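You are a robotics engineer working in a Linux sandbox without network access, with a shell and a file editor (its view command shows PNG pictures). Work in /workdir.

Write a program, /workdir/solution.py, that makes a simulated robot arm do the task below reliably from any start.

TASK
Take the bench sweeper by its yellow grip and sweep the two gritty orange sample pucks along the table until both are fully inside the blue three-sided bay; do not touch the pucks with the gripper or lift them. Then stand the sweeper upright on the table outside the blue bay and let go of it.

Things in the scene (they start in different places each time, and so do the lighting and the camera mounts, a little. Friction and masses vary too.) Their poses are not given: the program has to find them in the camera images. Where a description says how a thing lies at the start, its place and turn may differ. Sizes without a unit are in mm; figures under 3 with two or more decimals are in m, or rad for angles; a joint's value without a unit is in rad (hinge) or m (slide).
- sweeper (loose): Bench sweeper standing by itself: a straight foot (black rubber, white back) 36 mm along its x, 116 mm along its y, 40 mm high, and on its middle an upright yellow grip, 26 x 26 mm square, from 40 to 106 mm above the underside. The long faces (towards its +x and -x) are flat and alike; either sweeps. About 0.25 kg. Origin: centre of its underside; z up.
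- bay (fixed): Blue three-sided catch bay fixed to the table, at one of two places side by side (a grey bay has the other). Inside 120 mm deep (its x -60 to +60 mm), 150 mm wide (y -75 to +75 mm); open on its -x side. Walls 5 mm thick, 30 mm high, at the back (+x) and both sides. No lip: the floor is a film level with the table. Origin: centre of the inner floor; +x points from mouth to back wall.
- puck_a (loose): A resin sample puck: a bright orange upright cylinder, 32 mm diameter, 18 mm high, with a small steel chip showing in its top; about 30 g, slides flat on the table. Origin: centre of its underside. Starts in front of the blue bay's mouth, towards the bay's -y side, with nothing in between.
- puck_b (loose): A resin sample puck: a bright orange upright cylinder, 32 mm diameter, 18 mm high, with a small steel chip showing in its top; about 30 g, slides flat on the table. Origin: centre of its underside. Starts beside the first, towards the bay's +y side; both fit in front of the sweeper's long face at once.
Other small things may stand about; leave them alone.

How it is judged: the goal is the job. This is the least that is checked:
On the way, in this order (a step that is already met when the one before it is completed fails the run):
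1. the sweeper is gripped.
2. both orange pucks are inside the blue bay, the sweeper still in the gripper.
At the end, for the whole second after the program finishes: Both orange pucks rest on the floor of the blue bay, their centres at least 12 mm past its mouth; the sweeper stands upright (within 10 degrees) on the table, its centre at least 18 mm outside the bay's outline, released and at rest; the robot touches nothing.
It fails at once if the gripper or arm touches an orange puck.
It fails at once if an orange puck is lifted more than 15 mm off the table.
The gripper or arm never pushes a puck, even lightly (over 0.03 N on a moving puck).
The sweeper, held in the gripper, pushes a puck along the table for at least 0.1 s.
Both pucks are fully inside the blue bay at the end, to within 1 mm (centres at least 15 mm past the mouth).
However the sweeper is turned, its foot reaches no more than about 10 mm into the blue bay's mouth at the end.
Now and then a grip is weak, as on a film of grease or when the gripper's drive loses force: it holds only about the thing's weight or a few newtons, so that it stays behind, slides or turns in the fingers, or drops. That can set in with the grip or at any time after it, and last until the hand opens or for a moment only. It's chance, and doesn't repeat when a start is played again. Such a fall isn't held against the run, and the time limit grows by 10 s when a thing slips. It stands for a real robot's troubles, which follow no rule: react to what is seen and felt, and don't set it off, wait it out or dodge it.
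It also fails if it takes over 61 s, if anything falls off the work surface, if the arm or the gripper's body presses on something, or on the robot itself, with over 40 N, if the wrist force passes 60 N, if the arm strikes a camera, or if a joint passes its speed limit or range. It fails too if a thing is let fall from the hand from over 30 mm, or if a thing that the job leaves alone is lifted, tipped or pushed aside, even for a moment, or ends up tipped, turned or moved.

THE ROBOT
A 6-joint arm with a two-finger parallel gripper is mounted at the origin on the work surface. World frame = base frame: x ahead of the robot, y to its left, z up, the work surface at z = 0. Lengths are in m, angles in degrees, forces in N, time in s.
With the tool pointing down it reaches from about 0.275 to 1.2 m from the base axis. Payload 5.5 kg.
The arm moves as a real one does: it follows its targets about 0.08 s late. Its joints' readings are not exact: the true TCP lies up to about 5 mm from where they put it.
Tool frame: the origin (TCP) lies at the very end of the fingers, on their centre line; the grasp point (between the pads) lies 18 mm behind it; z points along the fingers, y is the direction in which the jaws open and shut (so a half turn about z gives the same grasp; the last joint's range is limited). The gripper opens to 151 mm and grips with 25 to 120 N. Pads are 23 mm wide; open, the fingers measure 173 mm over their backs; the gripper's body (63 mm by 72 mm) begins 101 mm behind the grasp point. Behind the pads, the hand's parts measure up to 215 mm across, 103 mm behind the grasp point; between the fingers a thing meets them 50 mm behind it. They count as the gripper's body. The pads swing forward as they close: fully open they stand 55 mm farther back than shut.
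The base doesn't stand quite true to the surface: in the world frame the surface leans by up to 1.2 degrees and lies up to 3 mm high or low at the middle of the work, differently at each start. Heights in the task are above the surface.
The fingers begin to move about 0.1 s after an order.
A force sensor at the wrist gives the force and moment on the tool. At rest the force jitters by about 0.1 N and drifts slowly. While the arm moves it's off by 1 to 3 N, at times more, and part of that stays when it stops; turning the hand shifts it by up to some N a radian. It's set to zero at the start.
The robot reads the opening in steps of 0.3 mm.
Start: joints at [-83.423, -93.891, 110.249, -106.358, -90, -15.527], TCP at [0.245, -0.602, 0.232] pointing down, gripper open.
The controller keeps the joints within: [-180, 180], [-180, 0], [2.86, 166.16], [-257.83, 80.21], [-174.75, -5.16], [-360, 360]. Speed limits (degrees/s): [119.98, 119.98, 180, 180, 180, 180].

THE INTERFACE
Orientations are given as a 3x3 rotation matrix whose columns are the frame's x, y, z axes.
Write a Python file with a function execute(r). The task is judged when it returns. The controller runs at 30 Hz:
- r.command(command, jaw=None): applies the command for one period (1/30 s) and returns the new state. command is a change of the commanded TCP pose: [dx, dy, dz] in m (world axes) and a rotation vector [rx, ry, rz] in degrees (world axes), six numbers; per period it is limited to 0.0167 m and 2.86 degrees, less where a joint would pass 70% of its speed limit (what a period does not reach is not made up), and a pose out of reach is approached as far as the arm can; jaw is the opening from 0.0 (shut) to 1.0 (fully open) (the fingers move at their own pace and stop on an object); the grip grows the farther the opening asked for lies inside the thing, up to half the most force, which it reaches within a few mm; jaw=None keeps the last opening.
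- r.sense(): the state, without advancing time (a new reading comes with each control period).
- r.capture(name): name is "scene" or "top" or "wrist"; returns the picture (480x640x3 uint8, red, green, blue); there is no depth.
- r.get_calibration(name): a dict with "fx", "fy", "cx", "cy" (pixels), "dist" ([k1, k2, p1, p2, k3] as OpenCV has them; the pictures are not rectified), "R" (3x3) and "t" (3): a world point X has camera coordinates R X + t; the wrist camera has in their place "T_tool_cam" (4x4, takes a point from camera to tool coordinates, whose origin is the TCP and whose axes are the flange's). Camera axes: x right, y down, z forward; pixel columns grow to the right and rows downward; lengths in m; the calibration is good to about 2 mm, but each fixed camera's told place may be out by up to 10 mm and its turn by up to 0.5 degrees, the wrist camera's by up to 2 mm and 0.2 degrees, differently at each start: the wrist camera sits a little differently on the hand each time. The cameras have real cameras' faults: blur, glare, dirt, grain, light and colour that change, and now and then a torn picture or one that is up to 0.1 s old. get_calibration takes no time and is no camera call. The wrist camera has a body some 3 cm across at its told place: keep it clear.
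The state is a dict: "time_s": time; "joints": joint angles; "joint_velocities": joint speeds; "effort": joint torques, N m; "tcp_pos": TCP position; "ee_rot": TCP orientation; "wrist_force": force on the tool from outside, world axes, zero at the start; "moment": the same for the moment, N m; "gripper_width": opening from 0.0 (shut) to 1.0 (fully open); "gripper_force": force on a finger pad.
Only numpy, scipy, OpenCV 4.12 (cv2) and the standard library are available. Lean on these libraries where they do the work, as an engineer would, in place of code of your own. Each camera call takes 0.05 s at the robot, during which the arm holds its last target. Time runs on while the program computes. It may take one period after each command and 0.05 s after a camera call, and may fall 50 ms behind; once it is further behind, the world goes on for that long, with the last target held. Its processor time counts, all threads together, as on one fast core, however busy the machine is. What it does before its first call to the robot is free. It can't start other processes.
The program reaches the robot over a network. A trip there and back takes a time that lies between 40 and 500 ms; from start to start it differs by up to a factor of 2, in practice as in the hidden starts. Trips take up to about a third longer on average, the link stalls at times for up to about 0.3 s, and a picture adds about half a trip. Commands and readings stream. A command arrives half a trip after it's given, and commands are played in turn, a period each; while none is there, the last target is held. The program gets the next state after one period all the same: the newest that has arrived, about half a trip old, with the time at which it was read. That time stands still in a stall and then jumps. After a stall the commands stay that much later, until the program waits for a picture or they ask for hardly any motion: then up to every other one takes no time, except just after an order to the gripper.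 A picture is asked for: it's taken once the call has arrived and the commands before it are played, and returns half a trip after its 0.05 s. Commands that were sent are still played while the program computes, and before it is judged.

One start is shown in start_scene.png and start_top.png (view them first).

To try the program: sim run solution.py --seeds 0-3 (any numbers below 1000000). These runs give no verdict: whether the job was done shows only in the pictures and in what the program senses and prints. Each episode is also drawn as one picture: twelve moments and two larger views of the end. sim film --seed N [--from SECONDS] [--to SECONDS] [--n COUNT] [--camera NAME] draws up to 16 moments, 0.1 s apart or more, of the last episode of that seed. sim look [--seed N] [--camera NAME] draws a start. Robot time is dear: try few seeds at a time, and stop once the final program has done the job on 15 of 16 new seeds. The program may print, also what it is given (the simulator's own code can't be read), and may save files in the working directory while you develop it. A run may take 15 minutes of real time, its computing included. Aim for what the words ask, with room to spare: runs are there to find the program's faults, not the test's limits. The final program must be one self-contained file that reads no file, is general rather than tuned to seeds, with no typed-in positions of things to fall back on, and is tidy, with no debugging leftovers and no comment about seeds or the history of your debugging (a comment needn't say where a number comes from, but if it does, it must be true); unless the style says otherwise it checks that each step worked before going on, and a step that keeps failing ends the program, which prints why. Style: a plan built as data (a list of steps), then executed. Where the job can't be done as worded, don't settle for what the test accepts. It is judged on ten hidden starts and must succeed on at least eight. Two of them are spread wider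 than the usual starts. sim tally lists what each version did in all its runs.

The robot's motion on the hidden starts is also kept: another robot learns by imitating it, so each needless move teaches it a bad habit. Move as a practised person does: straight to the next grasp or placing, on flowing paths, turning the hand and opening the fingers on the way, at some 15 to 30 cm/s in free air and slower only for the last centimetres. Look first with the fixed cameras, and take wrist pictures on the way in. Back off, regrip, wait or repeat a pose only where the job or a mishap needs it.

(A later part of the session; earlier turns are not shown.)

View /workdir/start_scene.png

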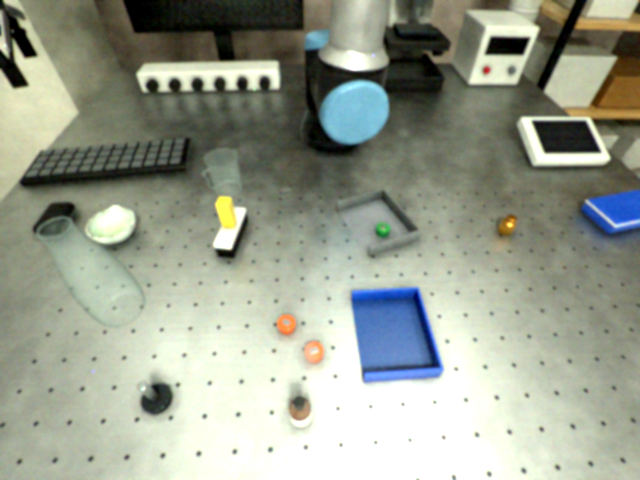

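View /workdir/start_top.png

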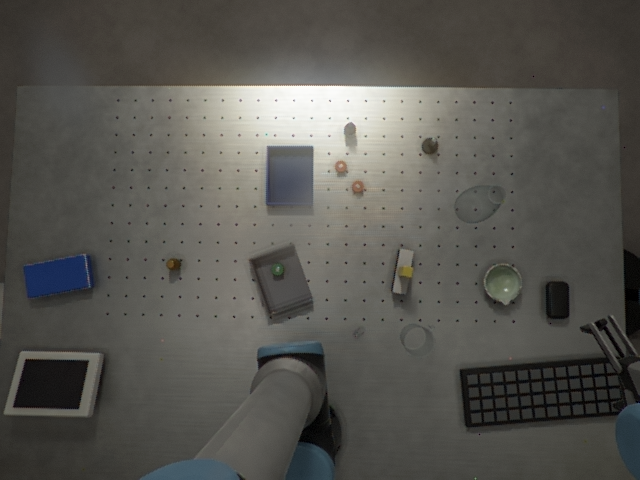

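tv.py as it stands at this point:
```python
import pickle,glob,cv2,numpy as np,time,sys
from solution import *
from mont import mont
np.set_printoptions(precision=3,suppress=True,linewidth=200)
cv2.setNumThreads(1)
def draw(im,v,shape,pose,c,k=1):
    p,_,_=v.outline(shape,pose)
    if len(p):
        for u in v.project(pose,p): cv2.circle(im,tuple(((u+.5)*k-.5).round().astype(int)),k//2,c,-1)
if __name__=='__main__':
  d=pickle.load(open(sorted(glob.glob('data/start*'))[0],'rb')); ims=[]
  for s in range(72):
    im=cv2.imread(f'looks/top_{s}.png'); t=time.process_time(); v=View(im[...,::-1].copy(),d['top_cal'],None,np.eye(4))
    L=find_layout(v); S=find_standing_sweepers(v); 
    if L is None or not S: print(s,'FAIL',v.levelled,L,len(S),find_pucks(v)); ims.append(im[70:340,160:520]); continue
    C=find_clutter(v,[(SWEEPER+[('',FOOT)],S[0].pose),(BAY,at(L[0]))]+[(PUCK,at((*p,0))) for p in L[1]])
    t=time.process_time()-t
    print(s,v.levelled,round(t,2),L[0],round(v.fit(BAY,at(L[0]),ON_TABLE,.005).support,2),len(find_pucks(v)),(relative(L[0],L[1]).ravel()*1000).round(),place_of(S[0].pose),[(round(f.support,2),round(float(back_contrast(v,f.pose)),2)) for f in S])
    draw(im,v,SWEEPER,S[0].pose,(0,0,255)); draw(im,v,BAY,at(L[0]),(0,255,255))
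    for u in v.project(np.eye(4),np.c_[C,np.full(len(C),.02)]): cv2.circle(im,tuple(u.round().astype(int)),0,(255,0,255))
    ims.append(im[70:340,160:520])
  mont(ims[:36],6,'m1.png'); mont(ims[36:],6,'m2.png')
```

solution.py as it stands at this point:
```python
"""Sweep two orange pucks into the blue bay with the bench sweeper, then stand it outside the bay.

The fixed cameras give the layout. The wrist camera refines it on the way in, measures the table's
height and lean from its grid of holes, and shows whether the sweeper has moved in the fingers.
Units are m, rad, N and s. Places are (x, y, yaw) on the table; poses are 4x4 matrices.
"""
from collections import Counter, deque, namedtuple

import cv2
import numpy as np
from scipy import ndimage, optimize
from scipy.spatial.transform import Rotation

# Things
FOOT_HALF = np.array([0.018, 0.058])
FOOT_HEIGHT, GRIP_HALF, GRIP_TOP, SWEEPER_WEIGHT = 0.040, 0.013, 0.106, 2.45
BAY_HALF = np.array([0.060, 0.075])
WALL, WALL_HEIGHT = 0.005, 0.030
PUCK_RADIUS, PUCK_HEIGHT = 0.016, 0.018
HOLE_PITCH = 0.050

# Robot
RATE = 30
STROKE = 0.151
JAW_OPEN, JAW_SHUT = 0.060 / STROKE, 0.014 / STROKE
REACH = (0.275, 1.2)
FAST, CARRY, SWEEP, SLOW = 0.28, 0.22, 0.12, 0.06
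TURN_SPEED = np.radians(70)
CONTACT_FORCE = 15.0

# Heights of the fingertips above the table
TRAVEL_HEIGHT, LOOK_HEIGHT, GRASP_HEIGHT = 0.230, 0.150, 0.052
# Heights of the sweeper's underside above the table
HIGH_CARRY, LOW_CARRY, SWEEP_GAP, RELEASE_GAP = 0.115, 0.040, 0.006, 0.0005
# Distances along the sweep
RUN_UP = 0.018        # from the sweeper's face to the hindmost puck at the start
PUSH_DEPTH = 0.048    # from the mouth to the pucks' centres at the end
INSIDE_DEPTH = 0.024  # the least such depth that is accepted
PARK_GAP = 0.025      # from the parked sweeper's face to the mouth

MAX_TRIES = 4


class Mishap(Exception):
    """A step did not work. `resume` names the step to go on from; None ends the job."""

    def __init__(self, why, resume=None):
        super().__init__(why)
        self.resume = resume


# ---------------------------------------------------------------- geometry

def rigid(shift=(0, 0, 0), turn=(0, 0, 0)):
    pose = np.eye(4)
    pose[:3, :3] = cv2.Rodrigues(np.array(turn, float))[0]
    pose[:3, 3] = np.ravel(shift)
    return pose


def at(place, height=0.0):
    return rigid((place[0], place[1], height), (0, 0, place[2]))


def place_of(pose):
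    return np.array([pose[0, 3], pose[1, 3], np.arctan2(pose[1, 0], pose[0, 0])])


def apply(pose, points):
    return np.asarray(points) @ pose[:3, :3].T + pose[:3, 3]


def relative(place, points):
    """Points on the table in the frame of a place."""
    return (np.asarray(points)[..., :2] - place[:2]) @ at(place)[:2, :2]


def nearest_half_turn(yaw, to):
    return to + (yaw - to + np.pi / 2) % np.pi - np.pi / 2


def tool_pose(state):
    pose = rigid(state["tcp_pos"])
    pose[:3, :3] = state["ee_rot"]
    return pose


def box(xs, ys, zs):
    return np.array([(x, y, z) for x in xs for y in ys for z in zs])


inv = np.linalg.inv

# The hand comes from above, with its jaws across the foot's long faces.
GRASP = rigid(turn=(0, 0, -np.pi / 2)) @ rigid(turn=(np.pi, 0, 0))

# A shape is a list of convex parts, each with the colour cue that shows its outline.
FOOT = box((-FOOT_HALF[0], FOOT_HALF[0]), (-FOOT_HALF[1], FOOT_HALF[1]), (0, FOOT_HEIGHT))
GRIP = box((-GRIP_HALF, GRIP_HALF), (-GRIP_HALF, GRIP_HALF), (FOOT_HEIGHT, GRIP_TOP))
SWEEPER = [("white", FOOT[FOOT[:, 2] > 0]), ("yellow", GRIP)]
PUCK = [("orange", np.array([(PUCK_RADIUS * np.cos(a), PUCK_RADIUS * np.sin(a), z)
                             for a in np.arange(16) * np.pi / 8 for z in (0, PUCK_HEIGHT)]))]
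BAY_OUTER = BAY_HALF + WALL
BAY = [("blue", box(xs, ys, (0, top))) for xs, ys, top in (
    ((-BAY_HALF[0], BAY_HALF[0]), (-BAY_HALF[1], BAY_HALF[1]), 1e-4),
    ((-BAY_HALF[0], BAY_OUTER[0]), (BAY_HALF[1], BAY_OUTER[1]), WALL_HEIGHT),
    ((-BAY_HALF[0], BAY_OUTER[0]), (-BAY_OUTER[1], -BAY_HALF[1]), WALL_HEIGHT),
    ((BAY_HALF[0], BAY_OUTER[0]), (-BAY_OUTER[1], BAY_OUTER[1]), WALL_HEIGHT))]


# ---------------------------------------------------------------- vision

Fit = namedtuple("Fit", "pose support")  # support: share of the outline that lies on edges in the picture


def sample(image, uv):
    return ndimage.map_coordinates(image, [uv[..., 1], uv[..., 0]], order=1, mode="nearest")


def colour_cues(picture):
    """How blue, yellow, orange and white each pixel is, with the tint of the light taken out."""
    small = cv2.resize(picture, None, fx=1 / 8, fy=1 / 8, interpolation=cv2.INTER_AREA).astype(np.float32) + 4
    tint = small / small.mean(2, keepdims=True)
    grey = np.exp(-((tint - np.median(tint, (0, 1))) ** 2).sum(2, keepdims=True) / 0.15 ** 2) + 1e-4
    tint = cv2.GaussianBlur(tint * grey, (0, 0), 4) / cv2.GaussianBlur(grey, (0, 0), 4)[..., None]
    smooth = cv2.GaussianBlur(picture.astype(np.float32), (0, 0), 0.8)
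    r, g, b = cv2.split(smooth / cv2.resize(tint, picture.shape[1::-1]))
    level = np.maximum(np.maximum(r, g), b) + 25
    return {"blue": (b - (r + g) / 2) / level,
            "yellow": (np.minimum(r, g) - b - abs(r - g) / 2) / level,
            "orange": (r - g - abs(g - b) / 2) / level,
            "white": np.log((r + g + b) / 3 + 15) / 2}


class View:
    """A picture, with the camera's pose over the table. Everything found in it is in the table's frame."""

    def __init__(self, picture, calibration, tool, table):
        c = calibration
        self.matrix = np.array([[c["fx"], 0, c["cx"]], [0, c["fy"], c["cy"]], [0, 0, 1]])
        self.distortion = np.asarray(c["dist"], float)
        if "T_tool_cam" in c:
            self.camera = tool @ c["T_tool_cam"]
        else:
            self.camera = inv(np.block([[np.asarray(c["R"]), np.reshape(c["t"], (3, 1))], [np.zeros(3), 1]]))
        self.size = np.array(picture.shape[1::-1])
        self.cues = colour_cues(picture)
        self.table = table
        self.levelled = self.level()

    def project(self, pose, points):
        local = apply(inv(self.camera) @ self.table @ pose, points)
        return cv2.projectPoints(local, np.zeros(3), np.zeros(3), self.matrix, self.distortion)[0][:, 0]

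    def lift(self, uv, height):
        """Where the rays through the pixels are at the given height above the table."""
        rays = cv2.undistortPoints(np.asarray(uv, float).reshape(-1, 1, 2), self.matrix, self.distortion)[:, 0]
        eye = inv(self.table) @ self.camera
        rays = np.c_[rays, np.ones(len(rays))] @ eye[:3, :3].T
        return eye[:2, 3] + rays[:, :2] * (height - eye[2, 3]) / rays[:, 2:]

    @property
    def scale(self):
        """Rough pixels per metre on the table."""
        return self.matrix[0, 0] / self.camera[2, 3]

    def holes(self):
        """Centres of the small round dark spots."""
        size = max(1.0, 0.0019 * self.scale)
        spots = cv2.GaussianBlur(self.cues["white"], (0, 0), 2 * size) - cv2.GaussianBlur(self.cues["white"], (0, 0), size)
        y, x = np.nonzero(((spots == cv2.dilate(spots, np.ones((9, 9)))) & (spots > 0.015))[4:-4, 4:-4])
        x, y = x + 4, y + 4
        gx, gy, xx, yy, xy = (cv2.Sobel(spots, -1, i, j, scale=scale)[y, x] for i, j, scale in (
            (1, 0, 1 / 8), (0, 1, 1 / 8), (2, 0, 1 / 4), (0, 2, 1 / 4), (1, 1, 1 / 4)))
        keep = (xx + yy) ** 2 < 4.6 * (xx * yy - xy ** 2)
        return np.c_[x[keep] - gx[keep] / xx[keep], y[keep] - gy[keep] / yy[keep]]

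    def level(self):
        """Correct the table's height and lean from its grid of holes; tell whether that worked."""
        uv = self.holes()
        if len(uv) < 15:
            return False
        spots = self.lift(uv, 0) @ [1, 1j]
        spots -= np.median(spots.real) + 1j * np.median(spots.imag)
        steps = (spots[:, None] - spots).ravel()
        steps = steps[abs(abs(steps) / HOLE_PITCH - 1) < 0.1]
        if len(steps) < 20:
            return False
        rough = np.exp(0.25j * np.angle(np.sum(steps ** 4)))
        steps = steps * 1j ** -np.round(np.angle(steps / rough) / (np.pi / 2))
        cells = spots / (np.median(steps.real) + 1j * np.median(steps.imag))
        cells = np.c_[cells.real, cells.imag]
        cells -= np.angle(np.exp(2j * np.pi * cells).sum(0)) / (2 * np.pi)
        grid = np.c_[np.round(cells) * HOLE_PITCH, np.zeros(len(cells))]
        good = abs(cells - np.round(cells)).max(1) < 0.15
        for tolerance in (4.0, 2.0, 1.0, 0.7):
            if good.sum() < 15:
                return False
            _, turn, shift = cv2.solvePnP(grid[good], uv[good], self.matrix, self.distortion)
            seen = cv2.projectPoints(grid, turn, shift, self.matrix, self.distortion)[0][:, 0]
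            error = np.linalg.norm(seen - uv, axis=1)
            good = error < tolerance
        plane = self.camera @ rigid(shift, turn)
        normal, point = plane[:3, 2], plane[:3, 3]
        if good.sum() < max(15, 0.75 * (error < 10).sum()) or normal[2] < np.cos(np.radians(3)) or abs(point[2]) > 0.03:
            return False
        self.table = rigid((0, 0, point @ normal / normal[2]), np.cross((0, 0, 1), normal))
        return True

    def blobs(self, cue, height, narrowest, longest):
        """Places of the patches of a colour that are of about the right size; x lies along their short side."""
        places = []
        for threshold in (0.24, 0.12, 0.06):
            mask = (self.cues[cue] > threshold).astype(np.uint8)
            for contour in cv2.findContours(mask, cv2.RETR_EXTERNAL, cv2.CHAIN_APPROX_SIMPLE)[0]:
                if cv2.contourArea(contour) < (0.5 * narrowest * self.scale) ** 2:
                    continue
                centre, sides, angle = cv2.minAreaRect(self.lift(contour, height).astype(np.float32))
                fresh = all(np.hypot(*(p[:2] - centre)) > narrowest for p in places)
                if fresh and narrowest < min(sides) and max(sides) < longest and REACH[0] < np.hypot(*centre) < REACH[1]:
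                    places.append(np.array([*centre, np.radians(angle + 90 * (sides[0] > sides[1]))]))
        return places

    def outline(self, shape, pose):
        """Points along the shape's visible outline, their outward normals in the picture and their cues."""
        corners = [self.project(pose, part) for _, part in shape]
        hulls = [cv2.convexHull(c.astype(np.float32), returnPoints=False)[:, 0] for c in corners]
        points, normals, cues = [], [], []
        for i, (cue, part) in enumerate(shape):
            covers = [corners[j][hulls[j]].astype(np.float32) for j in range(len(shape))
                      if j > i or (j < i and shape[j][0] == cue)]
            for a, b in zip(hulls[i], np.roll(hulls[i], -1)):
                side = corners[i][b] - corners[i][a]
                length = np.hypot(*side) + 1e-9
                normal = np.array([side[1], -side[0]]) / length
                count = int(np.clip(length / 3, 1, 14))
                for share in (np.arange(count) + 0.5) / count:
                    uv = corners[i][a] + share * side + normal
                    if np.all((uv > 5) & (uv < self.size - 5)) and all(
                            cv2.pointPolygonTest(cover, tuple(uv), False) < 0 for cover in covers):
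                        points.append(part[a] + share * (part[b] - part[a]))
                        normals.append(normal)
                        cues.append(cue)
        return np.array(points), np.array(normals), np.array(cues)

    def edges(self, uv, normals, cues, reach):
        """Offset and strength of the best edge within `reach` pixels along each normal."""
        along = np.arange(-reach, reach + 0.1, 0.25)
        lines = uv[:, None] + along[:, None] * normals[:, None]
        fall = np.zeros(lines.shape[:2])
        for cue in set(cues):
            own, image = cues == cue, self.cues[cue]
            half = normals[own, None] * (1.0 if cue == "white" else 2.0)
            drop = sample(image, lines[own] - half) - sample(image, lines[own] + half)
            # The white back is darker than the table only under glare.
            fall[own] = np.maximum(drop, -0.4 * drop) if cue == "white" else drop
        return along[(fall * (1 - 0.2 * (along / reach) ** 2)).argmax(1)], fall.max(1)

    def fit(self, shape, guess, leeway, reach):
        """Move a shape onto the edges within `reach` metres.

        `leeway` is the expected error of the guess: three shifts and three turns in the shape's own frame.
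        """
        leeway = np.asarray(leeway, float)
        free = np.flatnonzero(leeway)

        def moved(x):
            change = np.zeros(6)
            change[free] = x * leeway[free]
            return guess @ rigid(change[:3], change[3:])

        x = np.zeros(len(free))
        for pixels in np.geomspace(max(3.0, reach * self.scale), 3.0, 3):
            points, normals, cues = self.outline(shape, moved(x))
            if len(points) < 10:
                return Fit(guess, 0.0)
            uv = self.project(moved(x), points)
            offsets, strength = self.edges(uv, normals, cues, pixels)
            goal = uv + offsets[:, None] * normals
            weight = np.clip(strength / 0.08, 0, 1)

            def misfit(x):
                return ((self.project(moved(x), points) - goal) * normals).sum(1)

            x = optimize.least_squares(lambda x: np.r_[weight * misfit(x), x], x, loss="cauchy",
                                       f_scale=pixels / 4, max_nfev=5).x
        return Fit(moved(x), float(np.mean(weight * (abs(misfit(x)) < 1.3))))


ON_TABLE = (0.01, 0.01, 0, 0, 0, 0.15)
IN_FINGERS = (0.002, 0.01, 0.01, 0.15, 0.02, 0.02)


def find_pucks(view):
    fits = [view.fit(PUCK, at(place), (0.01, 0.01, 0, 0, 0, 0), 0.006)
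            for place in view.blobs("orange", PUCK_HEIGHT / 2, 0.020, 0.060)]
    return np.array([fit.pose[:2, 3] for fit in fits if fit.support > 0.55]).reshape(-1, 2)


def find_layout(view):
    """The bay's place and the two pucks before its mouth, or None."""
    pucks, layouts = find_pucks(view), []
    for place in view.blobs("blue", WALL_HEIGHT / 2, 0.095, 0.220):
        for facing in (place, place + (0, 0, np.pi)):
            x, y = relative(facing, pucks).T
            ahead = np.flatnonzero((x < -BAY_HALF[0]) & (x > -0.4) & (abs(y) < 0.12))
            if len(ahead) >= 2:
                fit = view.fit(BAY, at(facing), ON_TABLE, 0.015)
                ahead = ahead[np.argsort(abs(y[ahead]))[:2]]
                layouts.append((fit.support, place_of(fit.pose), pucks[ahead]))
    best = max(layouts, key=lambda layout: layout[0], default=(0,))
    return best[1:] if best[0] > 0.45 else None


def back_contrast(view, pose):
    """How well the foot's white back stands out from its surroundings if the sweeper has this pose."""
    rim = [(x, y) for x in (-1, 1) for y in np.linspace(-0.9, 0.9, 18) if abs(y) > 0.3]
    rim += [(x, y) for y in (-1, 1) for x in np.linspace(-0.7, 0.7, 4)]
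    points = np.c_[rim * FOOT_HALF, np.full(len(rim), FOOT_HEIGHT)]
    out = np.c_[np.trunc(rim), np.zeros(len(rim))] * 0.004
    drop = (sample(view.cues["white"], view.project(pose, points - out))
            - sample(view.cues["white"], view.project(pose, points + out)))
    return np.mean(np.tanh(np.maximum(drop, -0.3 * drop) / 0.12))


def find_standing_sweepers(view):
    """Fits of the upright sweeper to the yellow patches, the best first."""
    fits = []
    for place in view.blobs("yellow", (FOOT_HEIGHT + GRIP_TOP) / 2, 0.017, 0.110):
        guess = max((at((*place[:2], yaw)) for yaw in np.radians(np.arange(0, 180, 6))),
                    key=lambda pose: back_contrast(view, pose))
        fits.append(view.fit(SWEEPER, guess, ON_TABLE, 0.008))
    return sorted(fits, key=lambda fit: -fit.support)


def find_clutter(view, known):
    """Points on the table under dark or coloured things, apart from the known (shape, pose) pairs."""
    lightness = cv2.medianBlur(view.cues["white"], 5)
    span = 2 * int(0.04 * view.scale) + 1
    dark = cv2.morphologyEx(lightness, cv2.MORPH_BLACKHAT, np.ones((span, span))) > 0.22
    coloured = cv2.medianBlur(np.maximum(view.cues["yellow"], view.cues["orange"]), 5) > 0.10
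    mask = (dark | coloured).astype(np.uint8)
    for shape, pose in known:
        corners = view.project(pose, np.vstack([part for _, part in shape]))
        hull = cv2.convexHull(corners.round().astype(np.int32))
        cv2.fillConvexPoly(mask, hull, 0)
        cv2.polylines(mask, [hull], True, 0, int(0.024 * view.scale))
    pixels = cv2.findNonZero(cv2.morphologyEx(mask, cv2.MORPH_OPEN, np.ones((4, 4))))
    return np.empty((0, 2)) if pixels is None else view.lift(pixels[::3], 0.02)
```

```bash
cd /workdir; python3 - <<'E'
s=open('solution.py').read()
s=s.replace('''    def outline(self, shape, pose):''','''    def spots(self, cue, height, radius, count):
        """Places of the strongest small spots of a colour."""
        size = 0.55 * radius * self.scale
        near = cv2.GaussianBlur(self.cues[cue], (0, 0), size)
        contrast = np.minimum(near, near - cv2.blur(near, (int(10 * size) | 1,) * 2))
        y, x = np.nonzero((contrast == cv2.dilate(contrast, np.ones((int(3 * size) | 1,) * 2))) & (contrast > 0.03))
        if not len(x):
            return []
        order = np.argsort(-contrast[y, x])
        return [np.array([*p, 0]) for p in self.lift(np.c_[x, y][order], height) if in_reach(p)][:count]

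    def outline(self, shape, pose):''')
s=s.replace("REACH[0] < np.hypot(*centre) < REACH[1]","in_reach(centre)")
s=s.replace('''def tool_pose(''','''def in_reach(point):
    return REACH[0] < np.hypot(point[0], point[1]) < REACH[1]


def tool_pose(''')
a=s.index('def find_pucks'); b=s.index('def find_layout')
s=s[:a]+'''def find_pucks(view):
    """Centres of the orange pucks, the clearest first."""
    pucks = []
    for place in view.spots("orange", PUCK_HEIGHT / 2, PUCK_RADIUS, 4):
        fit = view.fit(PUCK, at(place), (0.01, 0.01, 0, 0, 0, 0), 0.006)
        if fit.support > 0.5 and all(np.linalg.norm(fit.pose[:2, 3] - p) > 1.5 * PUCK_RADIUS for p in pucks):
            pucks.append(fit.pose[:2, 3])
    return np.reshape(pucks, (-1, 2))


'''+s[b:]
s=s.replace('''                ahead = ahead[np.argsort(abs(y[ahead]))[:2]]
                layouts.append((fit.support, place_of(fit.pose), pucks[ahead]))''','''                layouts.append((fit.support, place_of(fit.pose), pucks[ahead[:2]]))''')
s=s.replace('view.blobs("yellow", (FOOT_HEIGHT + GRIP_TOP) / 2, 0.017, 0.110)','view.spots("yellow", 0.8 * GRIP_TOP, 0.02, 3)')
s=s.replace("JAW_OPEN, JAW_SHUT = 0.060","JAW_OPEN, JAW_SHUT = 0.050")
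s+='''

# ---------------------------------------------------------------- arm

class Arm:
    """Smooth paths for the hand, watched through the robot's senses."""

    BLEND = 13   # periods over which starts, corners and stops are rounded
    SETTLE = 5   # periods for the arm to catch up before a wrist picture

    def __init__(self, robot):
        self.robot = robot
        self.state = robot.sense()
        self.target = tool_pose(self.state)

    def send(self, pose, jaw=None):
        turn = Rotation.from_matrix(pose[:3, :3] @ self.target[:3, :3].T).as_rotvec(degrees=True)
        self.state = self.robot.command([*(pose[:3, 3] - self.target[:3, 3]), *turn], jaw)
        self.target = pose

    def hold(self, periods, jaw=None):
        for _ in range(periods):
            self.send(self.target, jaw)

    def move(self, legs, jaw=None, watch=None):
        """Pass through the (pose, speed) pairs. If `watch` objects to a reading, brake and return its objection."""
        start = self.target
        knots = [np.r_[start[:3, 3], 0, 0, 0]]
        times = [0.0]
        for pose, speed in legs:
            knots.append(np.r_[pose[:3, 3], Rotation.from_matrix(pose[:3, :3] @ start[:3, :3].T).as_rotvec()])
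            shift, turn = np.linalg.norm((knots[-1] - knots[-2]).reshape(2, 3), axis=1)
            times.append(times[-1] + RATE * max(shift / speed, turn / TURN_SPEED, 1e-3))
        ticks = np.arange(1 - self.BLEND, np.ceil(times[-1]) + self.BLEND)
        window = np.hanning(self.BLEND + 2)[1:-1]
        path = [np.convolve(np.interp(ticks, times, k), window / window.sum(), "valid") for k in np.transpose(knots)]

        tick, pace, objection = 0.0, 1.0, None
        while tick < len(path[0]) - 1 and pace > 0:
            tick += pace
            point = [np.interp(tick, np.arange(len(p)), p) for p in path]
            self.send(rigid(point[:3], point[3:]) @ start @ rigid(-start[:3, :3].T @ start[:3, 3]), jaw)
            objection = objection or (watch and watch(self.state))
            if objection:
                pace -= 0.25
        return objection

    def look(self, camera, table):
        if camera == "wrist":
            self.hold(self.SETTLE)
        picture = self.robot.capture(camera)
        self.state = self.robot.sense()
        return View(picture, self.robot.get_calibration(camera), tool_pose(self.state), table)


# ---------------------------------------------------------------- the job

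def foot_clearance(place, points):
    """Distance from the foot's outline to the nearest of some points on the table."""
    gaps = np.maximum(abs(relative(place, points)) - FOOT_HALF, 0)
    return np.linalg.norm(gaps, axis=1).min(initial=np.inf)


class Job:
    """What is known about the scene, and the steps that change it."""

    def __init__(self, robot):
        self.arm = Arm(robot)
        self.table = np.eye(4)    # the table's frame in the world
        self.sweeper = None       # its place when last seen standing
        self.bay = self.pucks = None
        self.clutter = np.empty((0, 2))
        self.surveyed = None      # the sweeper's place as told by the camera that gave the layout
        self.held = None          # the sweeper's pose in the hand
        self.held_look = None     # the same as the wrist camera's fit gives it
        self.grip_force = self.grip_width = None
        self.empty_force = np.zeros(3)
        self.loads = deque(maxlen=7)

    # ---- helpers

    @property
    def hand(self):
        return inv(self.table) @ self.arm.target

    @property
    def carried(self):
        return self.hand @ self.held

    def over(self, place, height):
        """The empty hand's pose over the sweeper's place."""
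        return self.table @ at(place, height) @ GRASP

    def holding(self, place, height):
        """The hand's pose that has the sweeper level at a place and height."""
        return self.table @ at(place, height) @ inv(self.held)

    def facing_hand(self, place):
        """The place, or its twin half a turn round, whichever the hand turns less to."""
        return np.array([*place[:2], nearest_half_turn(place[2], place_of(self.hand @ inv(GRASP))[2])])

    def by_bay(self, x, y, yaw=0.0):
        return self.facing_hand(place_of(at(self.bay) @ at((x, y, yaw))))

    def look(self):
        """A wrist picture; a spoilt one, in which the table's holes do not line up, is taken again."""
        for _ in range(2):
            view = self.arm.look("wrist", self.table)
            if view.levelled:
                break
        self.table = view.table
        return view

    def bumped(self, state):
        return np.linalg.norm(state["wrist_force"] - self.empty_force) > CONTACT_FORCE and "the hand met something"

    def grip_lost(self, state):
        if abs(state["gripper_width"] - self.grip_width) * STROKE > 0.003:
            return "the opening changed"
        return state["gripper_force"] < 0.4 * self.grip_force and "the grip went slack"

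    def weight_lost(self, state):
        if (inv(self.table) @ tool_pose(state) @ self.held)[2, 3] < 0.003:
            self.loads.clear()
        elif not self.loads or state["time_s"] > self.loads[-1][0]:
            self.loads.append((state["time_s"], self.empty_force[2] - state["wrist_force"][2]))
        return (len(self.loads) == self.loads.maxlen
                and np.median(self.loads, axis=0)[1] < 0.35 * SWEEPER_WEIGHT and "the weight is gone")

    def move_empty(self, legs, jaw=JAW_OPEN):
        if objection := self.arm.move(legs, jaw, self.bumped):
            raise Mishap(objection, ["rise", "reach"])

    def move_loaded(self, legs):
        """Move the sweeper through (place, height, speed) triples, stopping to look if it feels wrong."""
        self.loads.clear()
        objection = self.arm.move([(self.holding(place, height), speed) for place, height, speed in legs],
                                  watch=lambda s: self.bumped(s) or self.grip_lost(s) or self.weight_lost(s))
        if objection:
            self.check_grip(self.look())
            if not self.bumped(self.arm.state):
                self.empty_force = self.arm.state["wrist_force"] + (0, 0, SWEEPER_WEIGHT)
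            raise Mishap(objection + ", but the sweeper is still held", [])

    def has_slipped(self, view):
        expected = self.hand @ self.held_look
        fit = view.fit(SWEEPER, expected, IN_FINGERS, 0.008)
        shift = np.linalg.norm(apply(fit.pose, GRIP) - apply(expected, GRIP), axis=1).max()
        print("held", round(fit.support, 2), round(shift * 1000, 1))
        return fit.support < 0.4 or shift > 0.0035

    def check_grip(self, view):
        why = "the sweeper moved in the fingers" if self.has_slipped(view) else self.grip_lost(self.arm.state)
        if why:
            self.track_sweeper(view)
            raise Mishap(why, ["set down", "reach", "grip"])

    def track_sweeper(self, view):
        """Find the sweeper after a slip, be it still between the fingers or standing on the table."""
        slid = [self.hand @ self.held @ rigid((0, 0, -drop)) for drop in np.arange(0, 0.06, 0.012)]
        fits = [view.fit(SWEEPER, pose, IN_FINGERS, 0.012) for pose in slid if pose[2, 3] > -0.01]
        standing = find_standing_sweepers(view)[:1]
        best = max(fits + [Fit(fit.pose, fit.support + 0.05) for fit in standing], key=lambda fit: fit.support)
        print("track", [round(f.support, 2) for f in fits + standing], best.pose[:3, 3], best.pose[:3, 2])
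        self.held = inv(self.hand) @ best.pose if best.support > 0.45 else None
        if self.held is not None:
            self.sweeper = place_of(best.pose)

    def see_pucks_and_bay(self, view, expected):
        """Update the pucks, and the bay from there; tell whether both pucks were seen."""
        pucks = find_pucks(view)
        pucks = pucks[abs(relative(self.bay, pucks)[:, 1]) < 0.15][:2]
        shift = np.zeros(3)
        if len(pucks) == 2:
            if expected is not None:
                shift[:2] = pucks.mean(0) - expected.mean(0)
            self.pucks = pucks
        fit = max((view.fit(BAY, at(self.bay + shift), (0.01, 0.01, 0, 0, 0, 0.04), reach) for reach in (0.008, 0.025)),
                  key=lambda fit: fit.support)
        print("bay", round(fit.support, 2), len(pucks), shift, place_of(fit.pose) - self.bay - shift)
        self.bay = place_of(fit.pose) if fit.support > 0.45 else self.bay + shift
        return len(pucks) == 2

    def pucks_outside(self):
        """The pucks that are not yet well inside the bay, in the bay's frame."""
        pucks = relative(self.bay, self.pucks)
        return pucks[(pucks[:, 0] < INSIDE_DEPTH - BAY_HALF[0]) | (abs(pucks[:, 1]) > BAY_HALF[1])]

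    def lane(self):
        """The sweeper's (x, y, yaw) in the bay's frame at the start of the sweep, at the mouth and at the end."""
        pucks = self.pucks_outside()
        middle = (pucks[:, 1].min() + pucks[:, 1].max()) / 2
        side = np.clip(middle / 2, -0.006, 0.006)
        start = (pucks[:, 0].min() - PUCK_RADIUS - RUN_UP - FOOT_HALF[0], middle, 0)
        mouth = (-BAY_HALF[0] - FOOT_HALF[0] - 0.008, side, 0)
        end = (-BAY_HALF[0] + PUSH_DEPTH - PUCK_RADIUS - FOOT_HALF[0], side, 0)
        return start, mouth, end

    # ---- steps

    def survey(self):
        """Find everything with the top camera; ask the scene camera for what that does not show well."""
        best = Fit(None, 0.45)
        for camera in ("top", "scene"):
            view = self.arm.look(camera, self.table)
            fit = next(iter(find_standing_sweepers(view)), Fit(None, 0.0))
            layout = find_layout(view) if self.bay is None else None
            if layout:
                self.bay, self.pucks = layout
            if fit.support > best.support:
                best = fit
                self.surveyed = place_of(fit.pose) if layout else None
            if camera == "top":
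                top = view
            if self.bay is not None and best.support > 0.6:
                break
        if self.bay is None or best.pose is None:
            raise Mishap("the fixed cameras do not show the sweeper, the bay and both pucks", [])
        self.sweeper = place_of(best.pose)
        self.clutter = find_clutter(top, [(np.r_[FOOT, GRIP], best.pose)]
                                    + [(np.vstack([part for _, part in BAY]), at(self.bay))]
                                    + [(PUCK[0][1], at((*puck, 0))) for puck in self.pucks])

    def reach(self):
        """Bring the open hand over the sweeper and see exactly where that stands."""
        place, here = self.facing_hand(self.sweeper), self.hand
        away = here[:2, 3] - place[:2]
        distance = np.linalg.norm(away)
        if here[2, 3] > LOOK_HEIGHT + 0.03:
            # Stay above tall things until the hand is nearly there.
            near = place + (*(away * min(1, 0.06 / distance)), 0)
            self.move_empty([(self.over(near, TRAVEL_HEIGHT), FAST), (self.over(place, LOOK_HEIGHT), FAST)])
        elif distance > 0.008:
            self.rise()
            self.move_empty([(self.over(place, LOOK_HEIGHT), FAST)])
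        view = self.look()
        self.empty_force = self.arm.state["wrist_force"]
        fits = find_standing_sweepers(view)
        print("reach", view.levelled, [round(f.support, 2) for f in fits], place_of(fits[0].pose) - place)
        if not fits or fits[0].support < 0.45:
            raise Mishap("the wrist camera does not show the sweeper standing", [])
        self.sweeper = place_of(fits[0].pose)
        if self.surveyed is not None:
            # The fixed camera's error is about the same for everything it saw.
            error = (self.sweeper - self.surveyed)[:2]
            self.bay[:2] += error
            self.pucks, self.clutter, self.surveyed = self.pucks + error, self.clutter + error, None

    def grip(self):
        """Come down round the yellow grip, close, and note how the sweeper sits in the hand."""
        place = self.facing_hand(self.sweeper)
        legs = [(self.over(place, GRASP_HEIGHT + 0.015), 0.16), (self.over(place, GRASP_HEIGHT), 0.08)]
        if self.hand[2, 3] > GRIP_TOP + 0.02:
            legs.insert(0, (self.over(place, GRIP_TOP + 0.018), 0.16))
        elif self.hand[2, 3] < GRASP_HEIGHT + 0.015:
            legs.pop(0)
        self.move_empty(legs)
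        self.arm.hold(7, JAW_SHUT)
        view = self.look()
        state = self.arm.state
        fit = view.fit(SWEEPER, at(place), ON_TABLE, 0.008)
        print("grip", state["gripper_width"] * STROKE, state["gripper_force"], state["wrist_force"], fit.support, place_of(fit.pose) - place)
        if abs(state["gripper_width"] * STROKE - 2 * GRIP_HALF) > 0.004 or state["gripper_force"] < 10 or fit.support < 0.4:
            self.release()
            raise Mishap("the fingers did not close firmly on the grip", ["reach"])
        self.grip_width, self.grip_force = state["gripper_width"], state["gripper_force"]
        self.held = inv(self.hand) @ fit.pose
        self.held_look = inv(self.hand) @ view.fit(SWEEPER, fit.pose, IN_FINGERS, 0.004).pose

    def carry(self):
        """Take the sweeper behind the pucks, low unless something stands in the way, and look from there."""
        here, goal = self.facing_hand(place_of(self.carried)), self.by_bay(*self.lane()[0])
        clear = all(foot_clearance(place, self.clutter) > 0.015 for place in np.linspace(here, goal, 25))
        height = LOW_CARRY if clear else HIGH_CARRY
        self.move_loaded([(here, height, 0.12 if clear else CARRY), (goal, height, CARRY), (goal, LOW_CARRY, CARRY)])
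        view = self.look()
        self.check_grip(view)
        if not self.see_pucks_and_bay(view, self.pucks):
            raise Mishap("the wrist camera does not show both pucks", [])

    def sweep(self):
        """Come down behind the pucks and push them into the bay in one stroke."""
        start, mouth, end = self.lane()
        if self.carried[2, 3] > PUCK_HEIGHT:
            legs = [(self.by_bay(*start), PUCK_HEIGHT + 0.008, SWEEP), (self.by_bay(*start), SWEEP_GAP, 0.08)]
        else:
            legs = [(place_of(self.carried), SWEEP_GAP, SLOW)]
        if relative(self.bay, legs[-1][0])[0] < mouth[0]:
            legs.append((self.by_bay(*mouth), SWEEP_GAP, SWEEP))
        self.move_loaded(legs + [(self.by_bay(*end), SWEEP_GAP, 0.08)])

    def withdraw(self):
        """Draw the sweeper back out of the bay and see that both pucks are in."""
        park = self.by_bay(-BAY_HALF[0] - PARK_GAP - FOOT_HALF[0], relative(self.bay, self.carried[:2, 3])[1])
        self.move_loaded([(place_of(self.carried), SWEEP_GAP, SLOW), (park, SWEEP_GAP, 0.15)])
        view = self.look()
        self.check_grip(view)
        if not self.see_pucks_and_bay(view, None):
            raise Mishap("the wrist camera does not show both pucks", [])
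        print("pucks", relative(self.bay, self.pucks), "gap", self.carried[2, 3])
        if len(self.pucks_outside()):
            raise Mishap("a puck is not well inside the bay", ["carry", "sweep"])

    def set_down(self):
        """Stand the sweeper on the table where it is and open the hand."""
        if self.held is not None and self.carried[2, 3] > 0.003:
            self.sweeper = place_of(self.carried)
            self.arm.move([(self.holding(self.sweeper, RELEASE_GAP), SLOW)], watch=self.bumped)
        self.release()

    def release(self):
        self.held = None
        self.arm.hold(6, JAW_OPEN)
        for _ in range(RATE):
            if self.arm.state["gripper_width"] * STROKE > 2 * GRIP_HALF + 0.005:
                return
            self.arm.hold(1)
        raise Mishap("the fingers do not open", [])

    def rise(self):
        self.arm.move([(self.table @ rigid((0, 0, LOOK_HEIGHT - self.hand[2, 3])) @ self.hand, CARRY)], JAW_OPEN)

    def confirm(self):
        """See that the sweeper stands clear of the bay."""
        fits = find_standing_sweepers(self.look())
        if not fits or fits[0].support < 0.45:
            raise Mishap("the wrist camera does not show the sweeper standing", [])
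        self.sweeper = place_of(fits[0].pose)
        print("final", fits[0].support, relative(self.bay, self.sweeper))
        if relative(self.bay, apply(fits[0].pose, FOOT))[:, 0].max() > -BAY_HALF[0] - 0.005:
            raise Mishap("the sweeper stands too near the bay", ["reach", "grip", "withdraw", "set down", "rise"])


STEPS = {"survey": Job.survey, "reach": Job.reach, "grip": Job.grip, "carry": Job.carry, "sweep": Job.sweep,
         "withdraw": Job.withdraw, "set down": Job.set_down, "rise": Job.rise, "confirm": Job.confirm}
PLAN = ["survey", "reach", "grip", "carry", "sweep", "withdraw", "set down", "rise", "confirm"]


def execute(r):
    cv2.setNumThreads(1)
    job, todo, failures = Job(r), list(PLAN), Counter()
    while todo:
        try:
            print("%.2f" % job.arm.state["time_s"], todo[0])
            STEPS[todo[0]](job)
            todo.pop(0)
        except Mishap as mishap:
            print(f"{todo[0]}: {mishap}")
            failures[todo[0]] += 1
            if failures[todo[0]] >= MAX_TRIES:
                print(f"Stopped: the step '{todo[0]}' keeps failing.")
                return
            todo = mishap.resume + todo
    print("Done: both pucks are in the bay and the sweeper stands outside it.")
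'''
s=s.replace('''    for shape, pose in known:
        corners = view.project(pose, np.vstack([part for _, part in shape]))
        hull = cv2.convexHull(corners.round().astype(np.int32))''','''    for corners, pose in known:
        hull = cv2.convexHull(view.project(pose, corners).round().astype(np.int32))''').replace("known (shape, pose)","known (corners, pose)")
open('solution.py','w').write(s)
t=open('tv.py').read()
t=t.replace("[(SWEEPER+[('',FOOT)],S[0].pose),(BAY,at(L[0]))]+[(PUCK,at((*p,0))) for p in L[1]]","[(np.r_[FOOT,GRIP],S[0].pose),(np.vstack([p for _,p in BAY]),at(L[0]))]+[(PUCK[0][1],at((*p,0))) for p in L[1]]")
t=t.replace("    t=time.process_time()-t\n","    t=time.process_time()-t\n    w=View(cv2.imread(f'looks/scene_{s}.png')[...,::-1].copy(),d['scene_cal'],None,np.eye(4)); L2=find_layout(w); S2=find_standing_sweepers(w)\n")
t=t.replace("[(round(f.support,2),round(float(back_contrast(v,f.pose)),2)) for f in S])","[round(f.support,2) for f in S],'|',w.levelled,L2 and (L2[0]-L[0]).round(2),S2 and (place_of(S2[0].pose)-place_of(S[0].pose)).round(2),[round(f.support,2) for f in S2])")
open('tv.py','w').write(t)
E
python3 tv.py
cat > rec.py <<'E'

import pickle as _p, uuid as _u, traceback as _tb
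_execute = execute
class _Rec:
    def __init__(s, r): s.r=r; s.log=[]; s.pics=[]
    def command(s,c,jaw=None):
        st=s.r.command(c,jaw); s.log.append((c,jaw,st)); return st
    def sense(s): return s.r.sense()
    def get_calibration(s,n): return s.r.get_calibration(n)
    def capture(s,n):
        im=s.r.capture(n); s.pics.append(dict(name=n,img=im,cal=s.r.get_calibration(n),s=s.r.sense(),k=len(s.log))); return im
def execute(r):
    np.set_printoptions(precision=4,suppress=True,linewidth=200)
    q=_Rec(r)
    try: _execute(q)
    except Exception: print(_tb.format_exc())
    f='data/r_'+_u.uuid4().hex[:6]+'.pkl'; print('LOG',f); _p.dump((q.log,q.pics),open(f,'wb'))
E
cat > go.sh <<'E'
#!/bin/bash
# go.sh seeds [extra file]
cat solution.py $2 rec.py > dev.py; sim run dev.py --seeds $1 | tee last.txt
awk '/^seed [0-9]+:/{s=$2; sub(":","",s)} /LOG/{print "mv "$2" data/s"s".pkl"}' last.txt | sh
E
chmod +x go.sh
```

```text
0 True 0.08 [0.557 0.08  1.449] 0.99 3 [-199.   29. -126.  -22.] [ 0.446 -0.181  0.119] [0.73, 0.27] | False [-0.02 -0.   -0.  ] [-0.02 -0.01 -3.17] [0.71, 0.5, 0.49]
1 True 0.09 [0.643 0.167 1.693] 1.0 4 [-198.  -22. -136.   24.] [ 0.433 -0.215  2.19 ] [0.79, 0.26, 0.19] | True None [ 0.02 -0.01  0.05] [0.68, 0.49, 0.19]
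2 True 0.09 [0.501 0.086 1.443] 1.0 4 [-149.   24. -149.  -26.] [ 0.565 -0.297  1.489] [1.0, 0.29, 0.2] | True None [-0.02  0.02 -0.04] [0.72, 0.24, 0.18]
3 True 0.09 [0.614 0.095 1.542] 0.94 2 [-153.   27. -191.  -27.] [ 0.567 -0.34   2.822] [0.95, 0.33, 0.25] | True [-0.05  0.04  0.05] [-0.03  0.04  0.07] [0.57, 0.4, 0.27]
4 True 0.09 [0.568 0.193 1.43 ] 0.98 4 [-155.  -23. -136.   31.] [ 0.529 -0.374  2.792] [0.88, 0.28, 0.16] | True [-0.    0.01  0.05] [ 0.03  0.   -0.  ] [0.64, 0.45, 0.36]
5 True 0.09 [0.652 0.04  1.522] 1.0 3 [-120.  -23. -122.   32.] [ 0.457 -0.19   1.883] [1.0, 0.21, 0.11] | False [-0.03  0.01  0.01] [-0.03  0.    0.05] [0.69, 0.32, 0.24]
6 False 0.09 [0.536 0.132 1.507] 0.97 3 [-189.  -34. -121.   27.] [ 0.538 -0.219  2.39 ] [0.9, 0.29, 0.25] | True None [ 0.02 -0.01  0.03] [0.53, 0.26, 0.25]
7 True 0.09 [0.662 0.136 1.466] 0.92 4 [-162.  -28. -164.   25.] [ 0.504 -0.247  1.767] [0.85, 0.35, 0.25] | False [-0.03  0.08  0.08] [-0.32  1.14 -2.98] [0.66, 0.63, 0.23]
8 True 0.09 [0.506 0.123 1.608] 1.0 3 [-184.   30. -161.  -29.] [ 0.44  -0.292  2.572] [0.7, 0.32, 0.26] | False [0.   0.01 0.07] [0.03 0.01 0.04] [0.47, 0.32, 0.24]
9 False 0.09 [0.599 0.088 1.662] 0.82 3 [-162.  -24. -130.   32.] [ 0.457 -0.152  0.578] [0.91, 0.47, 0.31] | True [ 0.   -0.   -0.02] [ 0.   -0.01  0.03] [0.66, 0.57, 0.4]
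10 True 0.09 [0.565 0.169 1.45 ] 1.0 4 [-141.   31. -123.  -21.] [ 0.57  -0.316  1.984] [0.89, 0.22, 0.17] | True [-0.06 -0.01 -0.02] [-0.03 -0.01  0.07] [0.76, 0.44, 0.27]
11 True 0.09 [0.434 0.01  1.456] 0.99 3 [-151.  -27. -179.   19.] [ 0.576 -0.26   0.552] [0.97, 0.16, 0.15] | True [ 0.01  0.02 -0.02] [-1.48  0.32  2.41] [0.7, 0.42, 0.25]
12 True 0.1 [0.698 0.094 1.471] 1.0 3 [-130.  -33. -180.   23.] [ 0.676 -0.203  1.878] [0.93, 0.29, 0.16] | True [-0.    0.01 -0.03] [-0.01  0.01 -0.02] [0.84, 0.5, 0.25]
13 False 0.1 [0.703 0.172 1.518] 0.85 3 [-119.  -28. -162.   31.] [ 0.472 -0.234  0.183] [0.75, 0.18, 0.12] | False [-0.02  0.02  0.04] [ 0.    0.01 -0.02] [0.7, 0.44, 0.18]
14 True 0.09 [0.605 0.023 1.627] 1.0 4 [-141.   24. -155.  -24.] [ 0.622 -0.34   2.628] [0.72, 0.53, 0.18] | False [-0.05  0.    0.05] [-0.04 -0.01  0.06] [0.53, 0.47, 0.34]
15 True 0.09 [0.585 0.2   1.435] 0.98 3 [-121.  -22. -125.   20.] [ 0.483 -0.283  0.731] [0.61, 0.38, 0.22] | True None [0.   0.01 0.16] [0.68, 0.6, 0.4]
16 True 0.1 [0.64  0.106 1.55 ] 0.99 4 [-146.   32. -136.  -29.] [ 0.382 -0.191  2.798] [0.68, 0.3, 0.28] | True [-0.    0.03  0.01] [0.   0.02 0.05] [0.64, 0.3, 0.23]
17 True 0.09 [0.52  0.052 1.509] 1.0 4 [-199.  -28. -121.   31.] [ 0.401 -0.35   2.842] [0.82, 0.3, 0.24] | True [-0.02  0.02  0.05] [0.02 0.01 0.14] [0.64, 0.33, 0.23]
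18 True 0.09 [0.611 0.038 1.429] 1.0 3 [-190.  -29. -129.   30.] [ 0.529 -0.239  0.129] [0.88, 0.36, 0.18] | True None [-0.01  0.03  0.13] [0.57, 0.34, 0.27]
19 True 0.09 [0.542 0.046 1.452] 0.99 3 [-127.  -21. -151.   28.] [ 0.462 -0.373  1.754] [0.67, 0.3, 0.23] | False [-0.   -0.01  0.04] [ 0.01 -0.01  0.06] [0.63, 0.33, 0.3]
20 True 0.09 [0.563 0.192 1.571] 1.0 3 [-195.   20. -164.  -24.] [ 0.532 -0.247  3.045] [0.7, 0.39, 0.23] | True None [-0.79 -0.71 -1.31] [0.42, 0.4, 0.29]
21 True 0.1 [0.518 0.086 1.489] 0.99 3 [-183.   30. -147.  -30.] [ 0.584 -0.264  0.79 ] [1.0, 0.38, 0.1] | True [-0.02 -0.02  0.07] [ 0.01 -0.02  0.08] [0.77, 0.6, 0.53]
22 True 0.09 [0.58 0.2  1.59] 0.83 4 [-154.  -27. -173.   17.] [ 0.598 -0.316  1.824] [0.96, 0.35, 0.34] | True None [-0.02  0.03 -0.07] [0.62, 0.32, 0.27]
23 True 0.1 [0.544 0.1   1.448] 0.88 4 [-165.   25. -163.  -26.] [ 0.549 -0.218  0.392] [0.54, 0.27, 0.27] | False [ 0.    0.02 -0.01] [-0.    0.02 -0.14] [0.62, 0.32, 0.27]
24 True 0.1 [0.607 0.004 1.562] 1.0 3 [-197.   36. -136.  -19.] [ 0.574 -0.3    2.451] [1.0, 0.37, 0.27] | True [-0.    0.03  0.01] [0.01 0.03 0.07] [0.67, 0.46, 0.32]
25 True 0.09 [ 0.559 -0.022  1.544] 1.0 4 [-137.   20. -182.  -26.] [ 0.469 -0.196  0.432] [0.9, 0.43, 0.21] | True [-0.01  0.02 -0.08] [-0.03  0.02 -0.12] [0.65, 0.46, 0.43]
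26 True 0.09 [0.51  0.01  1.587] 1.0 3 [-157.   21. -186.  -26.] [ 0.529 -0.34   0.431] [0.74, 0.26, 0.25] | True None [ 0.01  0.04 -0.01] [0.59, 0.4, 0.26]
27 True 0.09 [0.599 0.045 1.508] 1.0 4 [-128.   24. -125.  -26.] [ 0.668 -0.245  2.781] [0.79, 0.27, 0.26] | True None [-1.2  -0.07 -2.34] [0.46, 0.46, 0.28]
28 True 0.09 [0.534 0.22  1.425] 0.97 4 [-136.  -31. -193.   28.] [ 0.496 -0.406  0.2  ] [0.58, 0.28, 0.25] | False [0.01 0.03 0.07] [ 0.03 -0.    0.03] [0.65, 0.44, 0.29]
29 True 0.09 [0.521 0.019 1.514] 0.99 3 [-182.  -24. -133.   25.] [ 0.588 -0.305  2.83 ] [0.98, 0.36, 0.33] | True [ 0.    0.05 -0.04] [-0.    0.04  0.01] [0.47, 0.32, 0.22]
30 True 0.09 [0.526 0.081 1.6  ] 1.0 3 [-169.   23. -153.  -32.] [ 0.481 -0.408  1.082] [0.82, 0.49, 0.25] | True [ 0.03 -0.    0.03] [ 0.04 -0.    0.01] [0.66, 0.32, 0.25]
31 False 0.09 [0.581 0.096 1.54 ] 1.0 4 [-173.  -22. -181.   26.] [ 0.572 -0.334  0.799] [0.81, 0.45, 0.3] | True [0.   0.   0.06] [ 0.04 -0.   -0.02] [0.45, 0.36, 0.19]
32 True 0.09 [0.623 0.294 1.485] 0.5 3 [-163.  -38. -129.   16.] [ 0.537 -0.326  1.481] [0.98, 0.22, 0.18] | True None [-0.04  0.01 -0.03] [0.65, 0.36, 0.28]
33 True 0.09 [0.715 0.127 1.483] 1.0 3 [-159.  -28. -171.   21.] [ 0.591 -0.267  2.921] [0.93, 0.27, 0.18] | True [-0.03  0.03  0.  ] [-0.03  0.03  0.01] [0.71, 0.4, 0.31]
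34 True 0.09 [0.55  0.117 1.571] 1.0 3 [-122.  -23. -185.   27.] [ 0.452 -0.268  2.351] [0.73, 0.24, 0.2] | True [-0.02 -0.    0.05] [-0.01 -0.01  0.1 ] [0.63, 0.45, 0.33]
35 True 0.09 [0.645 0.131 1.689] 0.99 3 [-127.  -20. -171.   21.] [ 0.488 -0.4    2.656] [0.93, 0.3, 0.16] | True [-0.    0.01  0.01] [ 0.02  0.   -0.01] [0.46, 0.45, 0.22]
36 True 0.09 [0.544 0.208 1.522] 0.94 4 [-188.  -28. -123.   21.] [ 0.641 -0.308  2.827] [0.76, 0.24, 0.2] | False None [ 0.01 -0.02  0.  ] [0.58, 0.45, 0.3]
37 True 0.07 [ 0.576 -0.003  1.625] 1.0 4 [-193.  -22. -193.   29.] [ 0.467 -0.435  0.743] [1.0] | False [ 0.    0.02 -0.  ] [ 0.03  0.03 -0.03] [0.71, 0.33, 0.1]
38 True 0.09 [ 0.526 -0.04   1.569] 1.0 2 [-162.  -34. -146.   23.] [ 0.485 -0.332  2.363] [0.85, 0.28, 0.26] | True None [0.01 0.03 0.13] [0.54, 0.28, 0.16]
39 True 0.09 [0.554 0.069 1.513] 0.98 3 [-147.  -24. -182.   20.] [0.197 0.553 1.373] [0.39, 0.27, 0.25] | False [-0.01 -0.01  0.08] [ 0.23 -0.82  0.05] [0.54, 0.41, 0.29]
40 True 0.09 [0.547 0.161 1.46 ] 0.95 4 [-198.   19. -141.  -32.] [ 0.455 -0.352  0.155] [0.61, 0.29, 0.24] | True [ 0.01  0.03 -0.04] [-0.01  0.03 -0.06] [0.75, 0.33, 0.32]
41 True 0.09 [0.566 0.116 1.637] 0.92 3 [-166.   27. -150.  -22.] [ 0.56  -0.181  2.969] [0.58, 0.24, 0.18] | True [-0.01  0.01  0.03] [-0.    0.01  0.04] [0.73, 0.51, 0.51]
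42 True 0.08 [0.517 0.034 1.595] 1.0 3 [-166.  -25. -134.   27.] [ 0.584 -0.273  0.51 ] [0.63, 0.35, 0.22] | False [-0.06  0.01  0.09] [-0.03 -0.01  0.03] [0.49, 0.37, 0.35]
43 True 0.09 [0.545 0.007 1.626] 1.0 3 [-164.  -21. -179.   25.] [ 0.594 -0.389  2.166] [0.93, 0.3, 0.17] | False [-0.    0.01  0.08] [-0.8   0.53 -0.76] [0.33, 0.24, 0.21]
44 True 0.09 [0.452 0.134 1.699] 0.97 3 [-151.  -20. -126.   28.] [ 0.494 -0.217  0.75 ] [1.0, 0.3, 0.25] | False [ 0.04  0.02 -0.05] [ 0.01  0.02 -0.14] [0.65, 0.48, 0.27]
45 True 0.09 [0.575 0.155 1.639] 0.97 4 [-145.  -22. -156.   33.] [ 0.519 -0.363  1.782] [0.93, 0.32, 0.23] | False None [-0.    0.02 -0.01] [0.66, 0.53, 0.3]
46 True 0.09 [0.468 0.055 1.597] 0.97 3 [-195.   27. -139.  -21.] [ 0.578 -0.229  1.928] [0.92, 0.28, 0.23] | False [-0.04  0.04 -0.05] [-0.21  0.97  1.02] [0.41, 0.4, 0.28]
47 True 0.1 [0.52  0.123 1.494] 0.59 2 [-188.  -47. -135.    2.] [ 0.421 -0.413  1.928] [0.96, 0.43, 0.31] | True [ 0.02 -0.   -0.01] [ 0.    0.01 -0.02] [0.68, 0.35, 0.29]
48 True 0.09 [0.495 0.228 1.557] 0.94 4 [-182.  -36. -170.   17.] [ 0.518 -0.404  1.173] [0.96, 0.33, 0.27] | False [-0.01  0.04  0.02] [-0.02  0.04 -0.13] [0.57, 0.48, 0.26]
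49 True 0.09 [0.546 0.091 1.608] 0.95 3 [-191.  -21. -142.   31.] [ 0.436 -0.333  2.035] [0.94, 0.32, 0.28] | True [ 0.01  0.03 -0.09] [-0.01  0.04 -0.12] [0.84, 0.33, 0.29]
50 True 0.09 [0.535 0.145 1.675] 1.0 3 [-178.  -20. -191.   21.] [ 0.472 -0.281  0.427] [0.66, 0.37, 0.25] | True None [-0.    0.01 -3.37] [0.61, 0.6, 0.28]
51 True 0.09 [ 0.548 -0.028  1.477] 1.0 3 [-163.  -20. -142.   24.] [ 0.638 -0.314  0.565] [0.83, 0.27, 0.2] | False [-0.03  0.01  0.12] [ 0.01  0.   -0.1 ] [0.56, 0.54, 0.32]
52 True 0.09 [0.605 0.185 1.447] 1.0 3 [-124.  -21. -194.   30.] [ 0.55  -0.258  0.884] [0.81, 0.27, 0.23] | True [ 0.01  0.01 -0.04] [-0.    0.02 -0.1 ] [0.65, 0.24, 0.15]
53 True 0.09 [0.684 0.202 1.689] 1.0 3 [-138.  -28. -149.   21.] [ 0.386 -0.225  2.179] [0.65, 0.33, 0.25] | True [-0.04 -0.02  0.02] [-0.01 -0.02  0.01] [0.56, 0.42, 0.29]
54 True 0.09 [0.545 0.093 1.575] 1.0 4 [-187.   25. -124.  -28.] [ 0.555 -0.33   3.039] [0.8, 0.28, 0.22] | False None [-0.03 -0.02 -2.59] [0.39, 0.38, 0.35]
55 True 0.09 [0.587 0.179 1.487] 1.0 2 [-172.   21. -161.  -28.] [ 0.462 -0.332  1.144] [0.81, 0.21, 0.2] | False None [ 0.    0.03 -0.07] [0.55, 0.46, 0.27]
56 True 0.09 [0.488 0.09  1.641] 0.99 2 [-195.   31. -179.  -30.] [ 0.54  -0.308  2.749] [0.86, 0.25, 0.22] | True [-0.03 -0.   -0.03] [-0.01 -0.   -0.03] [0.5, 0.36, 0.28]
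57 True 0.09 [0.484 0.153 1.55 ] 0.93 3 [-123.   28. -173.  -26.] [ 0.479 -0.326  2.362] [0.89, 0.32, 0.24] | False None [-0.02  0.05 -0.12] [0.72, 0.48, 0.39]
58 True 0.09 [0.575 0.156 1.466] 0.97 4 [-166.   22. -124.  -25.] [ 0.525 -0.311  0.158] [0.89, 0.46, 0.26] | True [0.01 0.04 0.03] [-1.06 -0.15 -0.18] [0.49, 0.48, 0.43]
59 True 0.09 [ 0.628 -0.012  1.515] 1.0 3 [-126.  -27. -161.   30.] [ 0.497 -0.196  0.314] [0.9, 0.31, 0.2] | True [-0.02 -0.01  0.06] [-0.01 -0.02  0.05] [0.76, 0.49, 0.26]
60 True 0.09 [0.582 0.028 1.66 ] 0.99 3 [-176.  -24. -138.   27.] [ 0.653 -0.308  2.348] [0.63, 0.29, 0.21] | True [-0.01 -0.    0.07] [0.02 0.01 0.01] [0.59, 0.34, 0.29]
61 True 0.09 [0.612 0.27  1.587] 1.0 3 [-143.  -27. -146.   19.] [ 0.657 -0.15   2.11 ] [0.71, 0.25, 0.25] | True None [0.01 0.02 0.04] [0.59, 0.35, 0.28]
62 True 0.09 [0.648 0.13  1.527] 0.99 4 [-175.   22. -181.  -20.] [ 0.403 -0.294  3.082] [0.88, 0.34, 0.29] | True None [-0.05  0.01 -1.12] [0.41]
63 True 0.09 [0.548 0.13  1.584] 0.97 4 [-169.   24. -120.  -27.] [ 0.559 -0.349  1.699] [1.0, 0.33, 0.23] | True [ 0.01 -0.02 -0.01] [ 0.01 -0.02 -0.07] [0.48, 0.43, 0.26]
64 True 0.09 [0.596 0.078 1.545] 0.99 3 [-197.   33. -198.  -25.] [ 0.632 -0.359  2.039] [0.99, 0.24, 0.19] | True [-0.02  0.02 -0.06] [-0.02  0.02 -0.02] [0.64, 0.38, 0.32]
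65 False 0.11 [0.687 0.167 1.463] 1.0 4 [-162.   23. -200.  -31.] [ 0.479 -0.378  2.071] [0.7, 0.3, 0.3] | True [-0.02  0.02 -0.02] [-0.03  0.03  0.02] [0.71, 0.38, 0.3]
66 True 0.09 [0.564 0.059 1.575] 0.99 4 [-142.   20. -127.  -23.] [ 0.503 -0.404  2.592] [0.91, 0.28, 0.2] | False None [-0.02  0.01 -0.15] [0.52, 0.36, 0.33]
67 True 0.09 [ 0.632 -0.004  1.505] 1.0 4 [-127.  -28. -132.   32.] [ 0.454 -0.341  2.082] [1.0, 0.4, 0.33] | False [ 0.01 -0.   -0.04] [ 0.01  0.01 -0.05] [0.83, 0.46, 0.45]
68 True 0.09 [0.526 0.151 1.621] 1.0 2 [-186.  -30. -157.   23.] [ 0.474 -0.344  2.673] [0.69, 0.25, 0.24] | False [-0.    0.02  0.  ] [ 0.01  0.02 -0.08] [0.46, 0.41, 0.21]
69 False 0.09 [0.451 0.186 1.61 ] 0.96 3 [-141.   18. -145.  -23.] [ 0.484 -0.193  3.09 ] [0.84, 0.36, 0.36] | False None [ 0.01  0.   -3.05] [0.66, 0.37, 0.23]
70 True 0.08 [0.566 0.213 1.665] 1.0 3 [-180.  -32. -195.   22.] [ 0.462 -0.249  0.945] [0.65, 0.29, 0.28] | True [-0.02 -0.01  0.04] [-0.46  1.28  0.73] [0.54, 0.44, 0.33]
71 True 0.09 [0.461 0.212 1.631] 0.85 4 [-198.  -16. -146.   35.] [ 0.475 -0.208  2.564] [0.94, 0.27, 0.23] | True [ 0.03  0.04 -0.12] [ 0.01  0.05 -0.01] [0.46, 0.25, 0.12]
```

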